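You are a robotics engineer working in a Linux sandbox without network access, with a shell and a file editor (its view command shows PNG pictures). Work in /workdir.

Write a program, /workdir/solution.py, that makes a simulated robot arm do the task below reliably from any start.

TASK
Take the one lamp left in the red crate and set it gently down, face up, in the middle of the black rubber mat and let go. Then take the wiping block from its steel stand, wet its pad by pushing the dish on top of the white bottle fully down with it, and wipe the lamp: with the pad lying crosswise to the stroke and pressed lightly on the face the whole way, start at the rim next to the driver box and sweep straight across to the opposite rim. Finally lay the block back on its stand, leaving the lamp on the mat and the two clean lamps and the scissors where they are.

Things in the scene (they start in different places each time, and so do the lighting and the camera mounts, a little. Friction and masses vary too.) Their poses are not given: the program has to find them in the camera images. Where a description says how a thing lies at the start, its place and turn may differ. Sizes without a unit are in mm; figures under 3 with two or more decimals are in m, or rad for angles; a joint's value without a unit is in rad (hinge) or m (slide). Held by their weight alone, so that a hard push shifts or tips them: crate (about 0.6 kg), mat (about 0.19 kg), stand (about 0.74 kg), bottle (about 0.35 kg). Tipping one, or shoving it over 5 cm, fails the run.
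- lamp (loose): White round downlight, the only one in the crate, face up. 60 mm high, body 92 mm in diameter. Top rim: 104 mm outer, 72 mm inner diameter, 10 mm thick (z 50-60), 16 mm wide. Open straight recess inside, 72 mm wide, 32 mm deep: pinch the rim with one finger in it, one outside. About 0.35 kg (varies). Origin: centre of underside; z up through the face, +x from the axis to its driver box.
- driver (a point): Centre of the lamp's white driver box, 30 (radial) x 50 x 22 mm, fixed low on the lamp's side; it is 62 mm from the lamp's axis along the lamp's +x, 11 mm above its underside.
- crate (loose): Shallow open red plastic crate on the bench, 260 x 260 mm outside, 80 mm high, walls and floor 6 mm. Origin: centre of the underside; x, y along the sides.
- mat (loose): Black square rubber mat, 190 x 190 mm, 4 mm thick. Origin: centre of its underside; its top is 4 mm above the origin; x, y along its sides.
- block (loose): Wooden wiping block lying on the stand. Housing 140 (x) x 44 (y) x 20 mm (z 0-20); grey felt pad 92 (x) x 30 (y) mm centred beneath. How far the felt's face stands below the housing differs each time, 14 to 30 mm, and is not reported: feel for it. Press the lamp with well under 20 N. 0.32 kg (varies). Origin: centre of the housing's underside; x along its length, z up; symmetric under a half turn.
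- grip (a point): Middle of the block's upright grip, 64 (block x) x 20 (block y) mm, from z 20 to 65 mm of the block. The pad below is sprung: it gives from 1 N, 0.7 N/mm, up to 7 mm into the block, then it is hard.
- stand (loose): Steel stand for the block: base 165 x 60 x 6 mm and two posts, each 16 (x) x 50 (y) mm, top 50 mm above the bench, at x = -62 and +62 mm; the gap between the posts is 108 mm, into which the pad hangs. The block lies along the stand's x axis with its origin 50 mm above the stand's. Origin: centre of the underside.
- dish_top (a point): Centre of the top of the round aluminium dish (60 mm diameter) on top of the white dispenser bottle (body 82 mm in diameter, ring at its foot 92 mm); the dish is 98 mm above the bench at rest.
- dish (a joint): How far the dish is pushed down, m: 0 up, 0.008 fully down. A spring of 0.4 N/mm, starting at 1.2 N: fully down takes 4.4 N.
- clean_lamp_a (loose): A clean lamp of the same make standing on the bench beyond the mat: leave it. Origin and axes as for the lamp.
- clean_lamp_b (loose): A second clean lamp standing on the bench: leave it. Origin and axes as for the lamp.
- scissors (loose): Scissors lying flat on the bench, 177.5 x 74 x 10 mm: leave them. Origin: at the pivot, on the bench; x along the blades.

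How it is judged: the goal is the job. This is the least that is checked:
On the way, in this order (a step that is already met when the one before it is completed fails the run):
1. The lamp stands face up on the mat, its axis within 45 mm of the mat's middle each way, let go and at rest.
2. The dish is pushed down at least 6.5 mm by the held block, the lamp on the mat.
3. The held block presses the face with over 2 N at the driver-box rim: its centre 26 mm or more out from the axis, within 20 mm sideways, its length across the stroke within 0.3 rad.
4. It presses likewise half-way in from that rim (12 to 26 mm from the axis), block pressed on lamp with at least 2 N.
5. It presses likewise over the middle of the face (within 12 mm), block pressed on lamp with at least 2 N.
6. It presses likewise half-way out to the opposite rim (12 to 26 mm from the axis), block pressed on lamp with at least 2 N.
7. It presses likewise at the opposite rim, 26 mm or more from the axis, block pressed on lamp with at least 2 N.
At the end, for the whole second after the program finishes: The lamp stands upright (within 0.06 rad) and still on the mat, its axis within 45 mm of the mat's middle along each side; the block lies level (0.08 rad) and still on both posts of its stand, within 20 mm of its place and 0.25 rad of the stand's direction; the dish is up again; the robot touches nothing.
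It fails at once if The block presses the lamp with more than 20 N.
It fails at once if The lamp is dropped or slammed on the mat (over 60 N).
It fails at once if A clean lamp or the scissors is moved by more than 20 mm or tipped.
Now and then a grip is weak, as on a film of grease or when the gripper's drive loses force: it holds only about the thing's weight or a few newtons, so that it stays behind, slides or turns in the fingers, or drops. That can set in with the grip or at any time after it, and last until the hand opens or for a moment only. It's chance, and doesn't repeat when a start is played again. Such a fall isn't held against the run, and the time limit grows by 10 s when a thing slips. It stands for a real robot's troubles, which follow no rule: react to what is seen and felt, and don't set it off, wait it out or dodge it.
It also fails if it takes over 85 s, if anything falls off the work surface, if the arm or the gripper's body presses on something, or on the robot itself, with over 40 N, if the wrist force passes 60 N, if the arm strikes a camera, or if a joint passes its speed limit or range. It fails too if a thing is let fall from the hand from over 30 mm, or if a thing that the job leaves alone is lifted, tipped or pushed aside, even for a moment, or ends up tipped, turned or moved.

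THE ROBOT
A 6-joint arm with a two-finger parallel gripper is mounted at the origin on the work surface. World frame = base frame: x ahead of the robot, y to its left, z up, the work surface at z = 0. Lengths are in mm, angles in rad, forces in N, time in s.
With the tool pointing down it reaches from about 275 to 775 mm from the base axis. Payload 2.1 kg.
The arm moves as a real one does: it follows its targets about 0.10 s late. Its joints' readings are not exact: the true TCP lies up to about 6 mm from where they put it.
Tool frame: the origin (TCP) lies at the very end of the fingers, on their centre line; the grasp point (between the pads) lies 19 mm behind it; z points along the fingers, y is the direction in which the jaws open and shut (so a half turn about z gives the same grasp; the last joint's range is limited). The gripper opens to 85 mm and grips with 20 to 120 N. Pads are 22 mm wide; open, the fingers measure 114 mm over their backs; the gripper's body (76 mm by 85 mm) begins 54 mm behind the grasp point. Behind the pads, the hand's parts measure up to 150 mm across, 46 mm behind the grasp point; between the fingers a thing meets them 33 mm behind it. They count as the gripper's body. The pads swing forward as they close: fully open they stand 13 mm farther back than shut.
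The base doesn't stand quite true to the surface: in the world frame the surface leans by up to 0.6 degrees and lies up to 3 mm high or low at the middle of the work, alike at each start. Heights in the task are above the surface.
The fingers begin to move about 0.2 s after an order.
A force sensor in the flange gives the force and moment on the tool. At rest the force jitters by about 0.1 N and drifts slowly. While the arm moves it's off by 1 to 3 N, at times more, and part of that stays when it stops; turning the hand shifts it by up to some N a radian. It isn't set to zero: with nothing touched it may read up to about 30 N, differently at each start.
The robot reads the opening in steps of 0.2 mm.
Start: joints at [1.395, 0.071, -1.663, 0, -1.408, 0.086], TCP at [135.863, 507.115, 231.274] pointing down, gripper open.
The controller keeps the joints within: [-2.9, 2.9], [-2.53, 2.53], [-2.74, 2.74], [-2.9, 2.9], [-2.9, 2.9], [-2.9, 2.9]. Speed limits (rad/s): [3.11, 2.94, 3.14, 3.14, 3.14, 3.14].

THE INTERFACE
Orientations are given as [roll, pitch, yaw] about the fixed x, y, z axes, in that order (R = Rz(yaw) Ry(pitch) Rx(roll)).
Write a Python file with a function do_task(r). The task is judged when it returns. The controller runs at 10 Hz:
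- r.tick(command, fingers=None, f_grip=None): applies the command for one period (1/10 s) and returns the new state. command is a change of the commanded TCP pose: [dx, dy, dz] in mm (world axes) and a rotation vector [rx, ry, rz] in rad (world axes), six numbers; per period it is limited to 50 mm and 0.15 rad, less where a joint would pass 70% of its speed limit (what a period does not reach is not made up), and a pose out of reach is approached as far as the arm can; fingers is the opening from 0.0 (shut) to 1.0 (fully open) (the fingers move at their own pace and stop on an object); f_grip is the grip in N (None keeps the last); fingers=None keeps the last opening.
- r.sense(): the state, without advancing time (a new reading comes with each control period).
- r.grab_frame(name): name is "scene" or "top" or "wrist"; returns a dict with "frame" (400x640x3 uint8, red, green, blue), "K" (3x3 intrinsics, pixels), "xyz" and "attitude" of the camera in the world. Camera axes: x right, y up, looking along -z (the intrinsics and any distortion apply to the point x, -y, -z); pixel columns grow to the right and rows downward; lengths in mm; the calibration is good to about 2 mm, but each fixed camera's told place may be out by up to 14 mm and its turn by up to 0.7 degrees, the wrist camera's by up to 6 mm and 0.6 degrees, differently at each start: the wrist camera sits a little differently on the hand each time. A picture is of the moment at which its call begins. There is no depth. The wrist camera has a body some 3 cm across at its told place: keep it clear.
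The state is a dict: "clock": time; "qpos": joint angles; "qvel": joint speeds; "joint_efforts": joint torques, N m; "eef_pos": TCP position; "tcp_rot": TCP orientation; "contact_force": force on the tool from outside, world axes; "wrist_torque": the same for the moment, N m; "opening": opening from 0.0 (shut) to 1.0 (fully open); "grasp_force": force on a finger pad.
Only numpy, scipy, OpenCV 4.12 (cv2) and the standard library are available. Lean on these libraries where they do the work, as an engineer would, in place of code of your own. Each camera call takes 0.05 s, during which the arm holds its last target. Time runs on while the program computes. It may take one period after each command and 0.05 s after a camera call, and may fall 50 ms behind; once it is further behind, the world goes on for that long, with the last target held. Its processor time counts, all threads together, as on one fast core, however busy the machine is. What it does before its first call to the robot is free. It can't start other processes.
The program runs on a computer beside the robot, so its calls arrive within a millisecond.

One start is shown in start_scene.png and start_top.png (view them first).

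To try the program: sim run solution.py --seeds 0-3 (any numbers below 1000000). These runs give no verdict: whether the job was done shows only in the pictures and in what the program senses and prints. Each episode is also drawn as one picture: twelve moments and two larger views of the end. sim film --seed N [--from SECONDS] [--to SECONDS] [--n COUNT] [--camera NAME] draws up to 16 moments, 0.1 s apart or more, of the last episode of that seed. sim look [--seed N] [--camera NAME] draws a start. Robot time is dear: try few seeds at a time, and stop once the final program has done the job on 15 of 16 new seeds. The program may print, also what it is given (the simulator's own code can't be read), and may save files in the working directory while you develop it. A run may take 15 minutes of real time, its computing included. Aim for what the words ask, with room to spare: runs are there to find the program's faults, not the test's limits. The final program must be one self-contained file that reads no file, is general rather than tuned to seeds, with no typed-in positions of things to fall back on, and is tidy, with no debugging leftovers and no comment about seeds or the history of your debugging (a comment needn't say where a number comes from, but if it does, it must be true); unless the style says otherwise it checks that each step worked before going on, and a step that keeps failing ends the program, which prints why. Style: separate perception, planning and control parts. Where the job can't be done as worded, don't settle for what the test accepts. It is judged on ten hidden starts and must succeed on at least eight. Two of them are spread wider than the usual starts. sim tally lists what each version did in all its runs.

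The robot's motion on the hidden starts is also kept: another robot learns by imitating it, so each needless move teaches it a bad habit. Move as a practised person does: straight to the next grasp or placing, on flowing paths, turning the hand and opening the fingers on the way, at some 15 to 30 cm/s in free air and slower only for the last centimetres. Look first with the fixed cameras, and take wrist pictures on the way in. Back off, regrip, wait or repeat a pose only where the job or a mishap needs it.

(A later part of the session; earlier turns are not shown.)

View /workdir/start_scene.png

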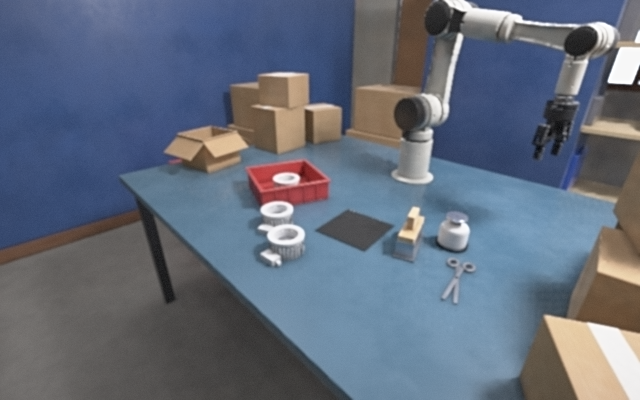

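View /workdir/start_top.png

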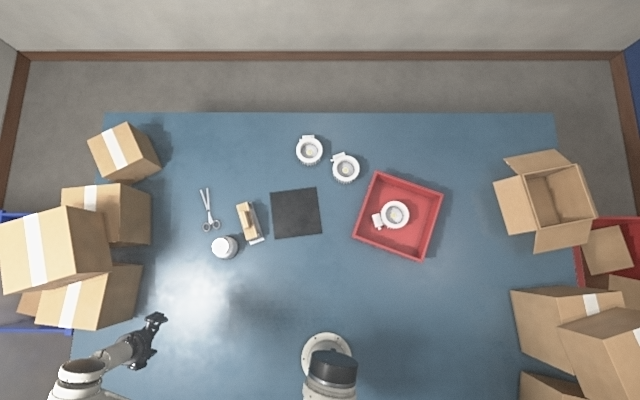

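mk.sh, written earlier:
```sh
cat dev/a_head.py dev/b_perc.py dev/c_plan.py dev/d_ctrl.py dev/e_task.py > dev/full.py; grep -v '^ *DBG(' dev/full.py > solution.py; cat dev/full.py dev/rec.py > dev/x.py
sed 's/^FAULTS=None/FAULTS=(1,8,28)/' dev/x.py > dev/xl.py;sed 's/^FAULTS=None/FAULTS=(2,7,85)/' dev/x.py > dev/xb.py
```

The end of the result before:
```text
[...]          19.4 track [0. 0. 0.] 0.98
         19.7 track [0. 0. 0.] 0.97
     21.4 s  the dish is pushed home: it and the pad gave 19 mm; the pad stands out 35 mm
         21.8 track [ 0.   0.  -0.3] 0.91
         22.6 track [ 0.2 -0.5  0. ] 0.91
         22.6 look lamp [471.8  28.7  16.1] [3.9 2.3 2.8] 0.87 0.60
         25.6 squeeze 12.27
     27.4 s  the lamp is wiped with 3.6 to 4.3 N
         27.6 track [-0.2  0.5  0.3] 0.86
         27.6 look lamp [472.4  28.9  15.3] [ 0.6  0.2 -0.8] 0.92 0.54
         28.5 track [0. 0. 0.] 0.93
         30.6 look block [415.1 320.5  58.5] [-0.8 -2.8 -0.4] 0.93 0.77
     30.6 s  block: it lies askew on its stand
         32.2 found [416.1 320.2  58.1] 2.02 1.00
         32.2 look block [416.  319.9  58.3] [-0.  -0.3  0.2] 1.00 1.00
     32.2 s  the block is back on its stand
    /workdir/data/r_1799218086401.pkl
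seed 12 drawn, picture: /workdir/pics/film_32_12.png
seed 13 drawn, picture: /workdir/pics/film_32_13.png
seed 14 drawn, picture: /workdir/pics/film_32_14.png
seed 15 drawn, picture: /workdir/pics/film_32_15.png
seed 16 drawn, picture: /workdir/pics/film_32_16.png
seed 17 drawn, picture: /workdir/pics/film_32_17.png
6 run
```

```bash
cd /workdir; cat > dev/t7.py <<'E'
exec(open('dev/lib.py').read())
ims=[]
for f,L in (('data/r_1799218000264.pkl',[(3.2,(539.7,-372.3,17.4)),(3.9,(539,-371.8,18.7)),(5.4,None),(10.7,(422.7,43.7,13.9))]),('data/r_1799218086401.pkl',[(3.3,(408.5,-336,18.4)),(3.8,(407.5,-335.2,16.7)),(6.3,None),(8.5,(472,28.9,14.9))])):
  d,W=wrists(f)
  for t,p in L:
    v=min(W,key=lambda v:abs(v.s['clock']-t))
    if p is None:
        q,s=max([fit_pose(v,RIM,levelled(v.tool@make_pose((0,y,35))),ANY_WAY,(8,5,3,2)) for y in(44,-44)],key=lambda x:x[1])
    else: q,s=fit_pose(v,RIM,make_pose(p),LEVEL)
    print(t,q[:3,3],s,v.tool[2,3])
    im=big(v,3);draw(im,v,RIM,q,3);u=np.int32(v.project(q[None,:3,3]+[0,0,60])[0]*3);im=cv2.copyMakeBorder(im,450,450,450,450,0);ims.append(im[u[1]+150:u[1]+750,u[0]+150:u[0]+750])
sheet(ims,4,'pics/a.png')
E
python3 dev/t7.py
```

View /workdir/pics/a.png

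View /workdir/pics/film_32_13.png

```text
3.2 [ 539.6 -371.3   18.2] 0.5982142857142857 154.86289014569354
3.9 [ 539.  -371.6   19.3] 0.796875 120.88971396680418
5.4 [ 540.3 -372.1   69.6] 0.9795918367346939 111.08340068544146
10.7 [422.7  43.8  13.8] 0.9393939393939394 90.51880431433779
3.3 [ 408.6 -336.1   18.5] 0.927710843373494 147.60663762459598
3.8 [ 407.5 -335.1   16.6] 0.9423076923076923 119.82927394736095
6.3 [ 446.3 -131.8  104.1] 0.7659574468085106 142.8684062091724
8.5 [471.7  30.4  12.9] 0.8 88.74037467503962
```

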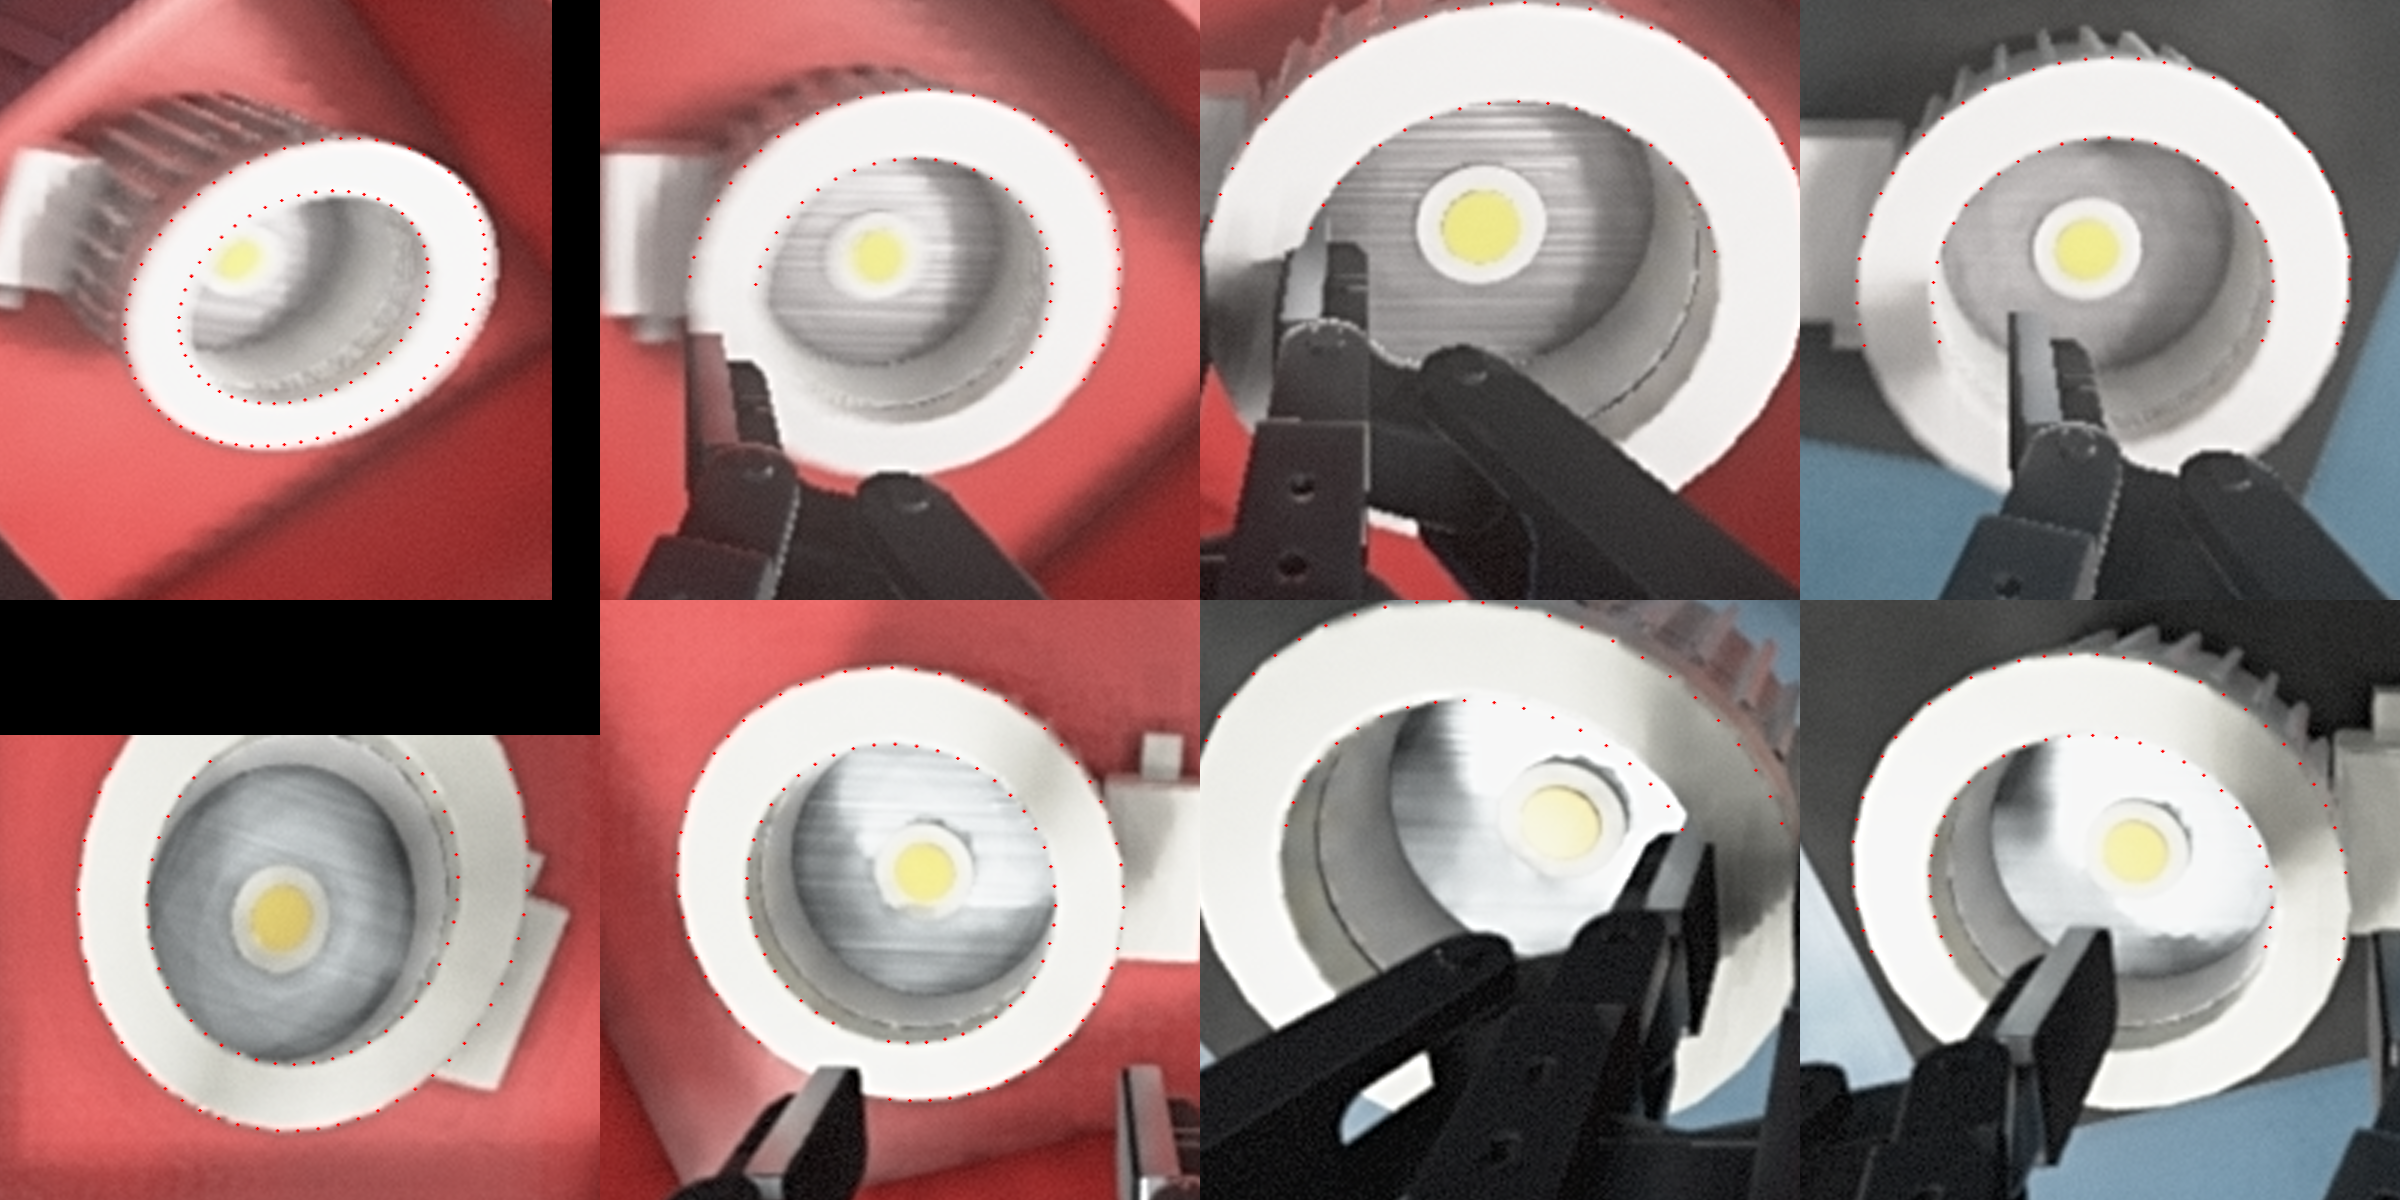

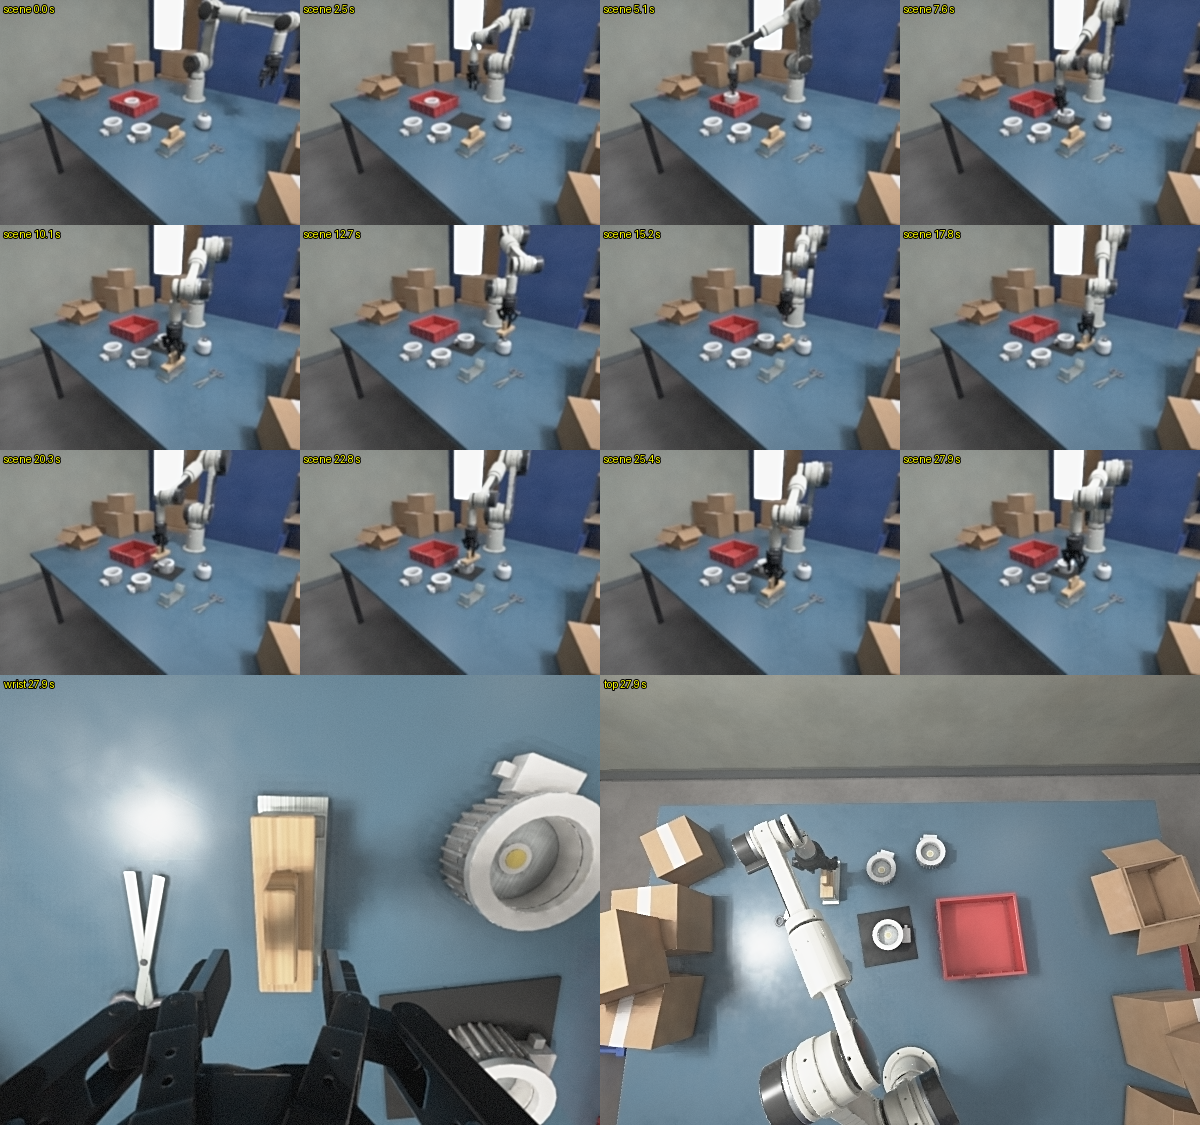

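```bash
cd /workdir; cat > dev/e2.py <<'E'
from ed import Ed
e=Ed('b_perc.py')
e.between('''    """The edges a thing shows''','''    def hides(self, points, eye):
        hidden''','''    """The edges a thing shows in a picture and the solids that may hide them.

    `bloom` is by how many pixels overexposure and blur may swell its bright parts.
    """

    def __init__(self, edges, solids=(), bloom=1e-3):
        edges = np.vstack(edges)
        self.points, self.tangents = edges[:, :3], edges[:, 3:]
        self.solids, self.bloom = solids, bloom

''')
e.r("RIM = Shape(RIM_EDGES, LAMP_SOLIDS)","RIM = Shape(RIM_EDGES, LAMP_SOLIDS, bloom=0.5)")
e.r("LAMP_SOLIDS + (DRIVER,))","LAMP_SOLIDS + (DRIVER,), bloom=0.5)")
e.r('''"""Distance along each normal to the picture's most likely edge, and that edge's weight."""''','''"""Along each normal, the likeliest edge: its distance, its weight and its darker side."""''')
e.r('''    slope = np.linalg.norm(profile[:, 2:] - profile[:, :-2], axis=2) / 2
''','''    rise = (profile[:, 2:] - profile[:, :-2]) / 2
    slope = np.linalg.norm(rise, axis=2)
''')
e.r('''    return best - reach + np.clip((left[at] - right[at]) / (2 * bend), -0.5, 0.5), strength[at]
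''','''    offsets = best - reach + np.clip((left[at] - right[at]) / (2 * bend), -0.5, 0.5)
    return offsets, strength[at], -np.sign(rise[:, 1:-1].sum(2)[at])
''')
e.r("1 / np.square(spread), np.zeros(6), 0.0","1 / np.square([*spread, shape.bloom]), np.zeros(7), 0.0")
e.r("offsets, strength = nearest","offsets, strength, darker = nearest")
e.between("        jacobian = np.hstack","        for scale in",'''        swing = np.cross(world - pose[:3, 3], slide)
        jacobian = np.column_stack([slide @ pose[:3, :3], swing @ pose[:3, :3], darker])
        step = np.zeros(7)
''')
e.r("        total += step\n","        total[:6] += step[:6]\n")
e.r("pose_from_angles(step[:3], step[3:])","pose_from_angles(step[:3], step[3:6])")
e.between("class EdgeTracker","@dataclass",'''class EdgeTracker:
    """Follows a thing in the fingers by its edges, from a picture at the grip."""

    def __init__(self, view, shape, grip):
        self.shape, self.grip, self.seen = shape, grip, grip
        pose, support = self.fit(view, 0, 0)
        if support > 0.5:
            self.seen = np.linalg.inv(pose) @ view.tool

    def fit(self, view, lean, slide):
        pinch = pose_from_angles((0, 0, slide - 18), (lean, 0, 0)) @ make_pose((0, 0, 18))
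        return fit_pose(view, self.shape, view.tool @ pinch @ np.linalg.inv(self.seen), ANY_WAY)

    def update(self, view):
        """The tool's present pose in the thing's frame, or None if the thing isn't recognised."""
        fits = [self.fit(view, 0, 0)]
        if fits[0][1] < 0.65:
            fits += [self.fit(view, lean, slide) for lean, slide
                     in ((0, 12), (0.2, 4), (-0.2, 4), (0.45, 8), (-0.45, 8))]
        pose, support = max(fits, key=lambda fit: fit[1])
        DBG("edge track", (np.linalg.inv(view.tool @ np.linalg.inv(self.seen)) @ pose)[:3, 3], turn_between(view.tool @ np.linalg.inv(self.seen), pose) * 57, support)
        if support < 0.5:
            return None
        return self.grip @ np.linalg.inv(self.seen) @ np.linalg.inv(pose) @ view.tool


''')
e.r('''        pose, support = fit_pose(view, thing.shape, start,
                                 LEVEL if tilt_of(start) < 0.01 else ANY_WAY)
''','''        shows_height = thing is self.lamp or thing.share_in(view) > 0.85
        spread = ANY_WAY if tilt_of(start) > 0.01 else LEVEL if shows_height else ON_BENCH
        pose, support = fit_pose(view, thing.shape, start, spread)
''')
e.r('''    def lamp_is_placed''','''    def level_from_lamp(self):
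        """The lamp on the mat shows how high the bench lies round about it."""
        bench = self.lamp.position[2] - MAT_TOP
        self.bottle.pose = raised(self.bottle.pose, bench - self.bottle.position[2])
        if not self.block.seen_close:
            self.block.pose = raised(self.block.pose, bench + STAND_TOP - self.block.position[2])

    def lamp_is_placed''')
e.r('''    def level_from_lamp(self):
        """The lamp on the mat shows how high the bench lies round about it."""
        bench = self.lamp.position[2] - MAT_TOP
        self.bottle.pose = raised(self.bottle.pose, bench - self.bottle.position[2])
        if not self.block.seen_close:
            self.block.pose = raised(self.block.pose, bench + STAND_TOP - self.block.position[2])

''','')
e.r('''        if not thing.handled:
            self.spread''','''        if thing is self.lamp and not self.block.handled and (not thing.handled
                                                              or self.lamp_is_placed()):
            self.bench = pose[2, 3] - (MAT_TOP if thing.handled else CRATE_WALL)
        if not thing.handled:
            self.spread''')
e.between("        if not thing.handled:\n            self.spread","    def lamp_is_placed",'''        if not thing.handled:
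            place = self.surveyed[thing][:3, 3]
            self.offsets[thing] = (place, pose[:3, 3] - place, np.linalg.norm(place - view.eye))
        self.correct_survey()
        return True

    def correct_survey(self):
        """Carry the top camera's error and the bench's height over to things not seen close."""
        places, offsets, ranges = map(np.array, zip(*self.offsets.values()))
        for thing, pose in self.surveyed.items():
            if not thing.seen_close:
                apart = np.linalg.norm(places - pose[:3, 3], axis=1) + 50
                x, y, _ = np.average(offsets, 0, (apart * ranges) ** -2.0)
                thing.pose = make_pose((x, y, self.bench)) @ pose
        if not self.block.handled:
            self.rest = self.block.pose

''')
e.r("        self.offsets = {}\n","        self.offsets, self.bench = {}, FINGERTIP_LEAD\n")
e.r("offset[2] < 16 and tilt","abs(offset[2] - MAT_TOP) < 16 and tilt")
e.r("(9, 9, 7)","(9, 9, 10)")
e=Ed('e_task.py')
e.r("EdgeTracker(thing.shape, self.grip)","EdgeTracker(self.picture(), thing.shape, self.grip)")
e.between("        self.lamp_base = (lamp","        self.set_lamp_down(CRATE",'''        self.lamp_base = MAT_TOP + (lamp.position[2] - CRATE_WALL
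                                    if in_crate and tilt_of(lamp.pose) < 0.01 else scene.bench)
''')
e=Ed('rec.py')
e.r("int(g.choice([2,3,3,4])),float(g.choice([1.5,2.5,4]))","int(g.choice([4,5])),float(g.choice([3,5]))")
E
PYTHONPATH=dev python3 dev/e2.py; sed -i 's/(2,7,85)/(2,7,45)/; s/(1,8,28)/(1,9,24)/' dev/mk.sh; sh dev/mk.sh; python3 dev/t7.py;  mkdir data/b3; mv data/r_* data/b3; sim run dev/xl.py --seeds 18-23 | grep -v "track \["
```

```text
3.2 [ 540.  -374.6   16.7] 0.5714285714285714 154.86289014569354
3.9 [ 538.9 -371.9   18.6] 0.90625 120.88971396680418
5.4 [ 539.8 -371.6   71. ] 1.0 111.08340068544146
10.7 [422.7  43.8  14. ] 0.9393939393939394 90.51880431433779
3.3 [ 408.6 -336.    18.7] 0.9518072289156626 147.60663762459598
3.8 [ 407.5 -335.2   16.8] 0.9326923076923077 119.82927394736095
6.3 [ 446.2 -132.3  104.8] 0.7446808510638298 142.8684062091724
8.5 [471.9  30.1  13.4] 0.8 88.74037467503962
seed 18: ran (27.91 s, 0.06 s of it while the program computed)
  peaks (forces smoothed over 0.04 s; joint_speed as a share of its limit): {'wrist_N': 13.68, 'joint_speed': 0.29}
  printed:
         2.9 look lamp [ 553.3 -189.2   13.4] [ -0.  -14.5   7.4] 0.79 1.00
         3.6 look lamp [ 552.6 -188.5   12. ] [-0.7  0.7 -1.4] 0.80 0.94
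         5.3 INJECT (1, 12, 5, 5.0)
      5.6 s  lamp: the grip gave way
      6.2 s  lamp: it left the fingers
         7.8 found [ 557.5 -173.1   12.4] 0.47 1.00
         7.8 look lamp [ 558.  -172.8   12.8] [0.5 0.3 0.4] 0.91 1.00
         7.9 look mat [611.4  65.9   6. ] [ 0.9  2.7 -0. ] 0.74 0.73
         8.1 look lamp [ 558.  -173.1   12.5] [ 0.1 -0.2 -0.4] 0.90 1.00
         8.4 look lamp [ 558.  -173.4   11.2] [-0.  -0.4 -1.3] 0.88 0.96
         11.0 look mat [611.1  67.1   6. ] [-0.4  1.3  0. ] 0.82 0.65
     12.7 s  the lamp is on the mat
         13.3 look lamp [610.   67.   12.4] [-1.2 -0.2  2.3] 0.79 0.86
         14.2 look block [392.4 192.   58.4] [-3.6  6.4 -0. ] 0.65 0.59
     18.3 s  the dish is pushed home: it and the pad gave 15 mm; the pad stands out 18 mm
         19.6 look lamp [612.   64.9  12.4] [ 1.9 -2.1 -0. ] 0.91 1.00
         21.5 squeeze 1.34
     23.3 s  the lamp is wiped with 3.5 to 4.3 N
         23.6 look lamp [611.1  66.2  11.9] [-0.9  1.3 -0.5] 0.91 0.59
         26.6 look block [394.1 190.8  59.4] [ 1.2 -1.4 -0. ] 0.58 0.80
     26.6 s  the block is back on its stand
    /workdir/data/r_1799218303117.pkl
seed 19: ran (27.93 s, 0.13 s of it while the program computed)
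  peaks (forces smoothed over 0.04 s; joint_speed as a share of its limit): {'wrist_N': 15.06, 'joint_speed': 0.26}
  printed:
         2.7 look lamp [ 410.4 -260.1   12. ] [-11.6 -21.4   6. ] 0.73 1.00
         3.3 look lamp [ 409.8 -258.9   11.3] [-0.6  1.3 -0.7] 0.55 1.00
         5.8 look mat [538.9  51.    3.8] [ 5.9  4.3 -1.6] 0.79 0.92
         5.8 INJECT (1, 20, 5, 5.0)
      6.7 s  lamp: it left the fingers
         8.7 found [522.    1.8   8.5] 0.56 0.95
         8.7 look lamp [522.6   1.9   8.8] [0.6 0.1 0.3] 0.87 0.95
         9.0 look lamp [522.7   2.1   8.8] [0.1 0.2 0. ] 0.89 0.95
         9.6 look lamp [522.2   2.2   7.5] [-0.5  0.1 -1.4] 0.84 0.85
         10.7 look mat [538.7  51.1   3.8] [-0.2  0.1 -0. ] 0.85 0.50
     13.5 s  the lamp is on the mat
         14.1 look lamp [536.5  54.3  14.1] [-3.1  2.1  5. ] 0.52 0.77
         15.0 look block [335.3 313.1  60.1] [2.1 6.2 0. ] 0.86 0.65
     18.6 s  the dish is pushed home: it and the pad gave 15 mm; the pad stands out 26 mm
         19.4 look lamp [539.2  48.5   9.7] [ 2.8 -5.8 -4.4] 0.68 1.00
         21.0 squeeze -1.91
     22.8 s  the lamp is wiped with 4.0 to 4.7 N
         23.1 look lamp [538.4  52.3   9.4] [-0.9  3.7 -0.2] 0.93 0.50
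         26.6 look block [336.5 312.   61.3] [ 0.7 -1.2 -0. ] 0.67 0.77
     26.6 s  the block is back on its stand
    /workdir/data/r_1799218302344.pkl
seed 20: ran (12.8 s, 0.2 s of it while the program computed)
  peaks (forces smoothed over 0.04 s; joint_speed as a share of its limit): {'wrist_N': 10.1, 'joint_speed': 0.3}
  printed:
         0.8 look mat [414.1 158.3   0. ] [10.7  4.6  0. ] 0.90 0.62
         3.1 look lamp [ 500.6 -230.3   13. ] [-10.2   4.6   3.2] 0.94 0.93
         3.6 look lamp [ 499.3 -230.3   12.3] [-1.3  0.  -0.7] 0.87 0.79
         6.0 INJECT (1, 18, 4, 5.0)
      6.3 s  lamp: the grip gave way
      6.8 s  lamp: it left the fingers
    Stopped: the lamp can't be found lying so that it can be taken up
    /workdir/data/r_1799218240835.pkl
seed 21: ran (28.04 s, 0.14 s of it while the program computed)
  peaks (forces smoothed over 0.04 s; joint_speed as a share of its limit): {'wrist_N': 11.35, 'joint_speed': 0.31}
  printed:
         0.9 look mat [469.   85.3  -0. ] [ -4.2 -15.9  -0. ] 0.77 0.62
         3.5 look lamp [ 549.6 -256.8   13.5] [-6.5  4.4  3.7] 0.91 0.90
         3.7 look lamp [ 549.1 -256.3   12.5] [-0.4  0.5 -1. ] 0.94 0.97
         5.1 INJECT (1, 9, 5, 5.0)
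      5.4 s  lamp: the grip gave way
      6.0 s  lamp: it left the fingers
         7.6 found [ 540.2 -263.5   12.8] 0.63 1.00
         7.6 look lamp [ 539.9 -263.1   12.7] [-0.4  0.5 -0.1] 0.95 1.00
         7.9 look lamp [ 539.9 -263.    12.6] [ 0.   0.1 -0.1] 0.96 1.00
         8.2 look lamp [ 540.  -262.3   12.4] [ 0.1  0.6 -0.3] 0.97 0.99
     12.8 s  the lamp is on the mat
         13.4 look lamp [468.6  84.3  10.1] [-0.5 -1.1  0.6] 0.91 0.54
         13.8 look block [657.2 292.   56.1] [-6.8 -3.9 -0. ] 0.53 0.81
         14.5 look block [657.8 292.4  56.1] [ 0.6  0.5 -0. ] 0.73 0.75
     18.4 s  the dish is pushed home: it and the pad gave 16 mm; the pad stands out 20 mm
         19.6 look lamp [470.2  84.   10.2] [ 1.7 -0.3  0.1] 0.91 1.00
         21.6 squeeze 2.44
     23.4 s  the lamp is wiped with 3.5 to 4.7 N
         23.7 look lamp [468.9  84.    8.5] [-1.3  0.  -1.7] 0.81 0.53
         26.7 look block [657.6 292.3  57.5] [-0.4 -0.7 -0. ] 0.93 0.77
     26.7 s  the block is back on its stand
    /workdir/data/r_1799218298101.pkl
seed 22: ran (27.95 s)
  peaks (forces smoothed over 0.04 s; joint_speed as a share of its limit): {'wrist_N': 14.56, 'joint_speed': 0.31}
  printed:
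         1.2 look mat [431.8  71.9   0. ] [13.8  1.8 -0. ] 0.79 0.60
         3.1 look lamp [ 623.2 -276.1   16.6] [-6.8  3.5  6.8] 0.90 1.00
         3.8 look lamp [ 621.7 -277.6   14.5] [-1.6 -1.5 -2.1] 0.88 0.73
         5.2 INJECT (1, 10, 4, 5.0)
      5.5 s  lamp: the grip gave way
         5.8 look mat [419.9  69.5  -0. ] [-11.9  -2.4  -0. ] 0.94 0.40
      6.0 s  lamp: it left the fingers
         7.6 found [ 626.1 -272.7   11.6] 4.56 1.00
         7.6 look lamp [ 628.2 -269.1   12.2] [2.1 3.6 0.6] 0.93 1.00
         7.8 look lamp [ 628.3 -269.1   12.4] [ 0.1 -0.   0.2] 0.91 1.00
         8.2 look lamp [ 628.7 -268.9   13.2] [0.4 0.1 0.8] 0.91 0.87
         10.9 look mat [422.6  71.7  -0. ] [ 2.7  2.2 -0. ] 0.98 0.50
     13.2 s  the lamp is on the mat
         13.8 look lamp [422.4  72.7   8.7] [-0.4  0.6 -0.4] 0.90 0.66
         13.9 look block [379.3 308.4  54.7] [-0.6 -3.6 -0. ] 0.56 0.84
         14.4 look block [379.5 311.2  54.7] [ 0.2  2.8 -0. ] 0.61 0.79
     18.0 s  the dish is pushed home: it and the pad gave 13 mm; the pad stands out 25 mm
         21.3 squeeze 5.53
     23.1 s  the lamp is wiped with 3.9 to 4.6 N
         23.4 look lamp [421.2  72.2   6.6] [-1.2 -0.4 -2. ] 0.94 0.50
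         26.6 look block [379.6 310.4  56. ] [-0.5 -1.  -0. ] 0.83 0.78
     26.6 s  the block is back on its stand
    /workdir/data/r_1799218342064.pkl
seed 23: ran (22.25 s, 0.05 s of it while the program computed)
  peaks (forces smoothed over 0.04 s; joint_speed as a share of its limit): {'wrist_N': 14.62, 'joint_speed': 0.27}
  printed:
         2.9 look mat [596.1 111.4   0. ] [ 1.5 13.2  0. ] 0.75 0.62
         3.2 look lamp [ 637.1 -206.9   18.7] [ 4.4 -4.4  8.9] 0.80 0.73
         3.8 look lamp [ 636.4 -207.    17. ] [-0.7 -0.1 -1.6] 0.91 1.00
         6.5 look mat [597.3 113.5   0. ] [1.2 2.1 0. ] 0.90 0.53
         6.5 INJECT (1, 21, 5, 3.0)
      7.9 s  the lamp is on the mat
         8.4 look lamp [599.  112.3  14.1] [ 1.2 -1.2 -4.6] 0.76 0.63
         8.8 look block [556.1 335.6  60.1] [-3.9 -3.8 -0. ] 0.65 0.74
         9.4 look block [556.4 335.7  60.1] [0.3 0.  0. ] 0.83 0.76
     13.2 s  the dish is pushed home: it and the pad gave 13 mm; the pad stands out 14 mm
         13.9 look lamp [600.1 112.2  15.8] [ 1.1 -0.1  1.7] 0.80 0.79
         16.0 squeeze 3.12
     17.8 s  the lamp is wiped with 3.7 to 4.4 N
         18.1 look lamp [599.8 112.4  16.3] [-0.3  0.2  0.5] 0.96 0.53
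         20.9 look block [556.6 335.6  61.1] [-0.3 -0.  -0. ] 0.83 0.78
     20.9 s  the block is back on its stand
    /workdir/data/r_1799218367711.pkl
seed 18 drawn, picture: /workdir/pics/film_38_18.png
seed 19 drawn, picture: /workdir/pics/film_38_19.png
seed 20 drawn, picture: /workdir/pics/film_38_20.png
seed 21 drawn, picture: /workdir/pics/film_38_21.png
seed 22 drawn, picture: /workdir/pics/film_38_22.png
seed 23 drawn, picture: /workdir/pics/film_38_23.png
6 run
```

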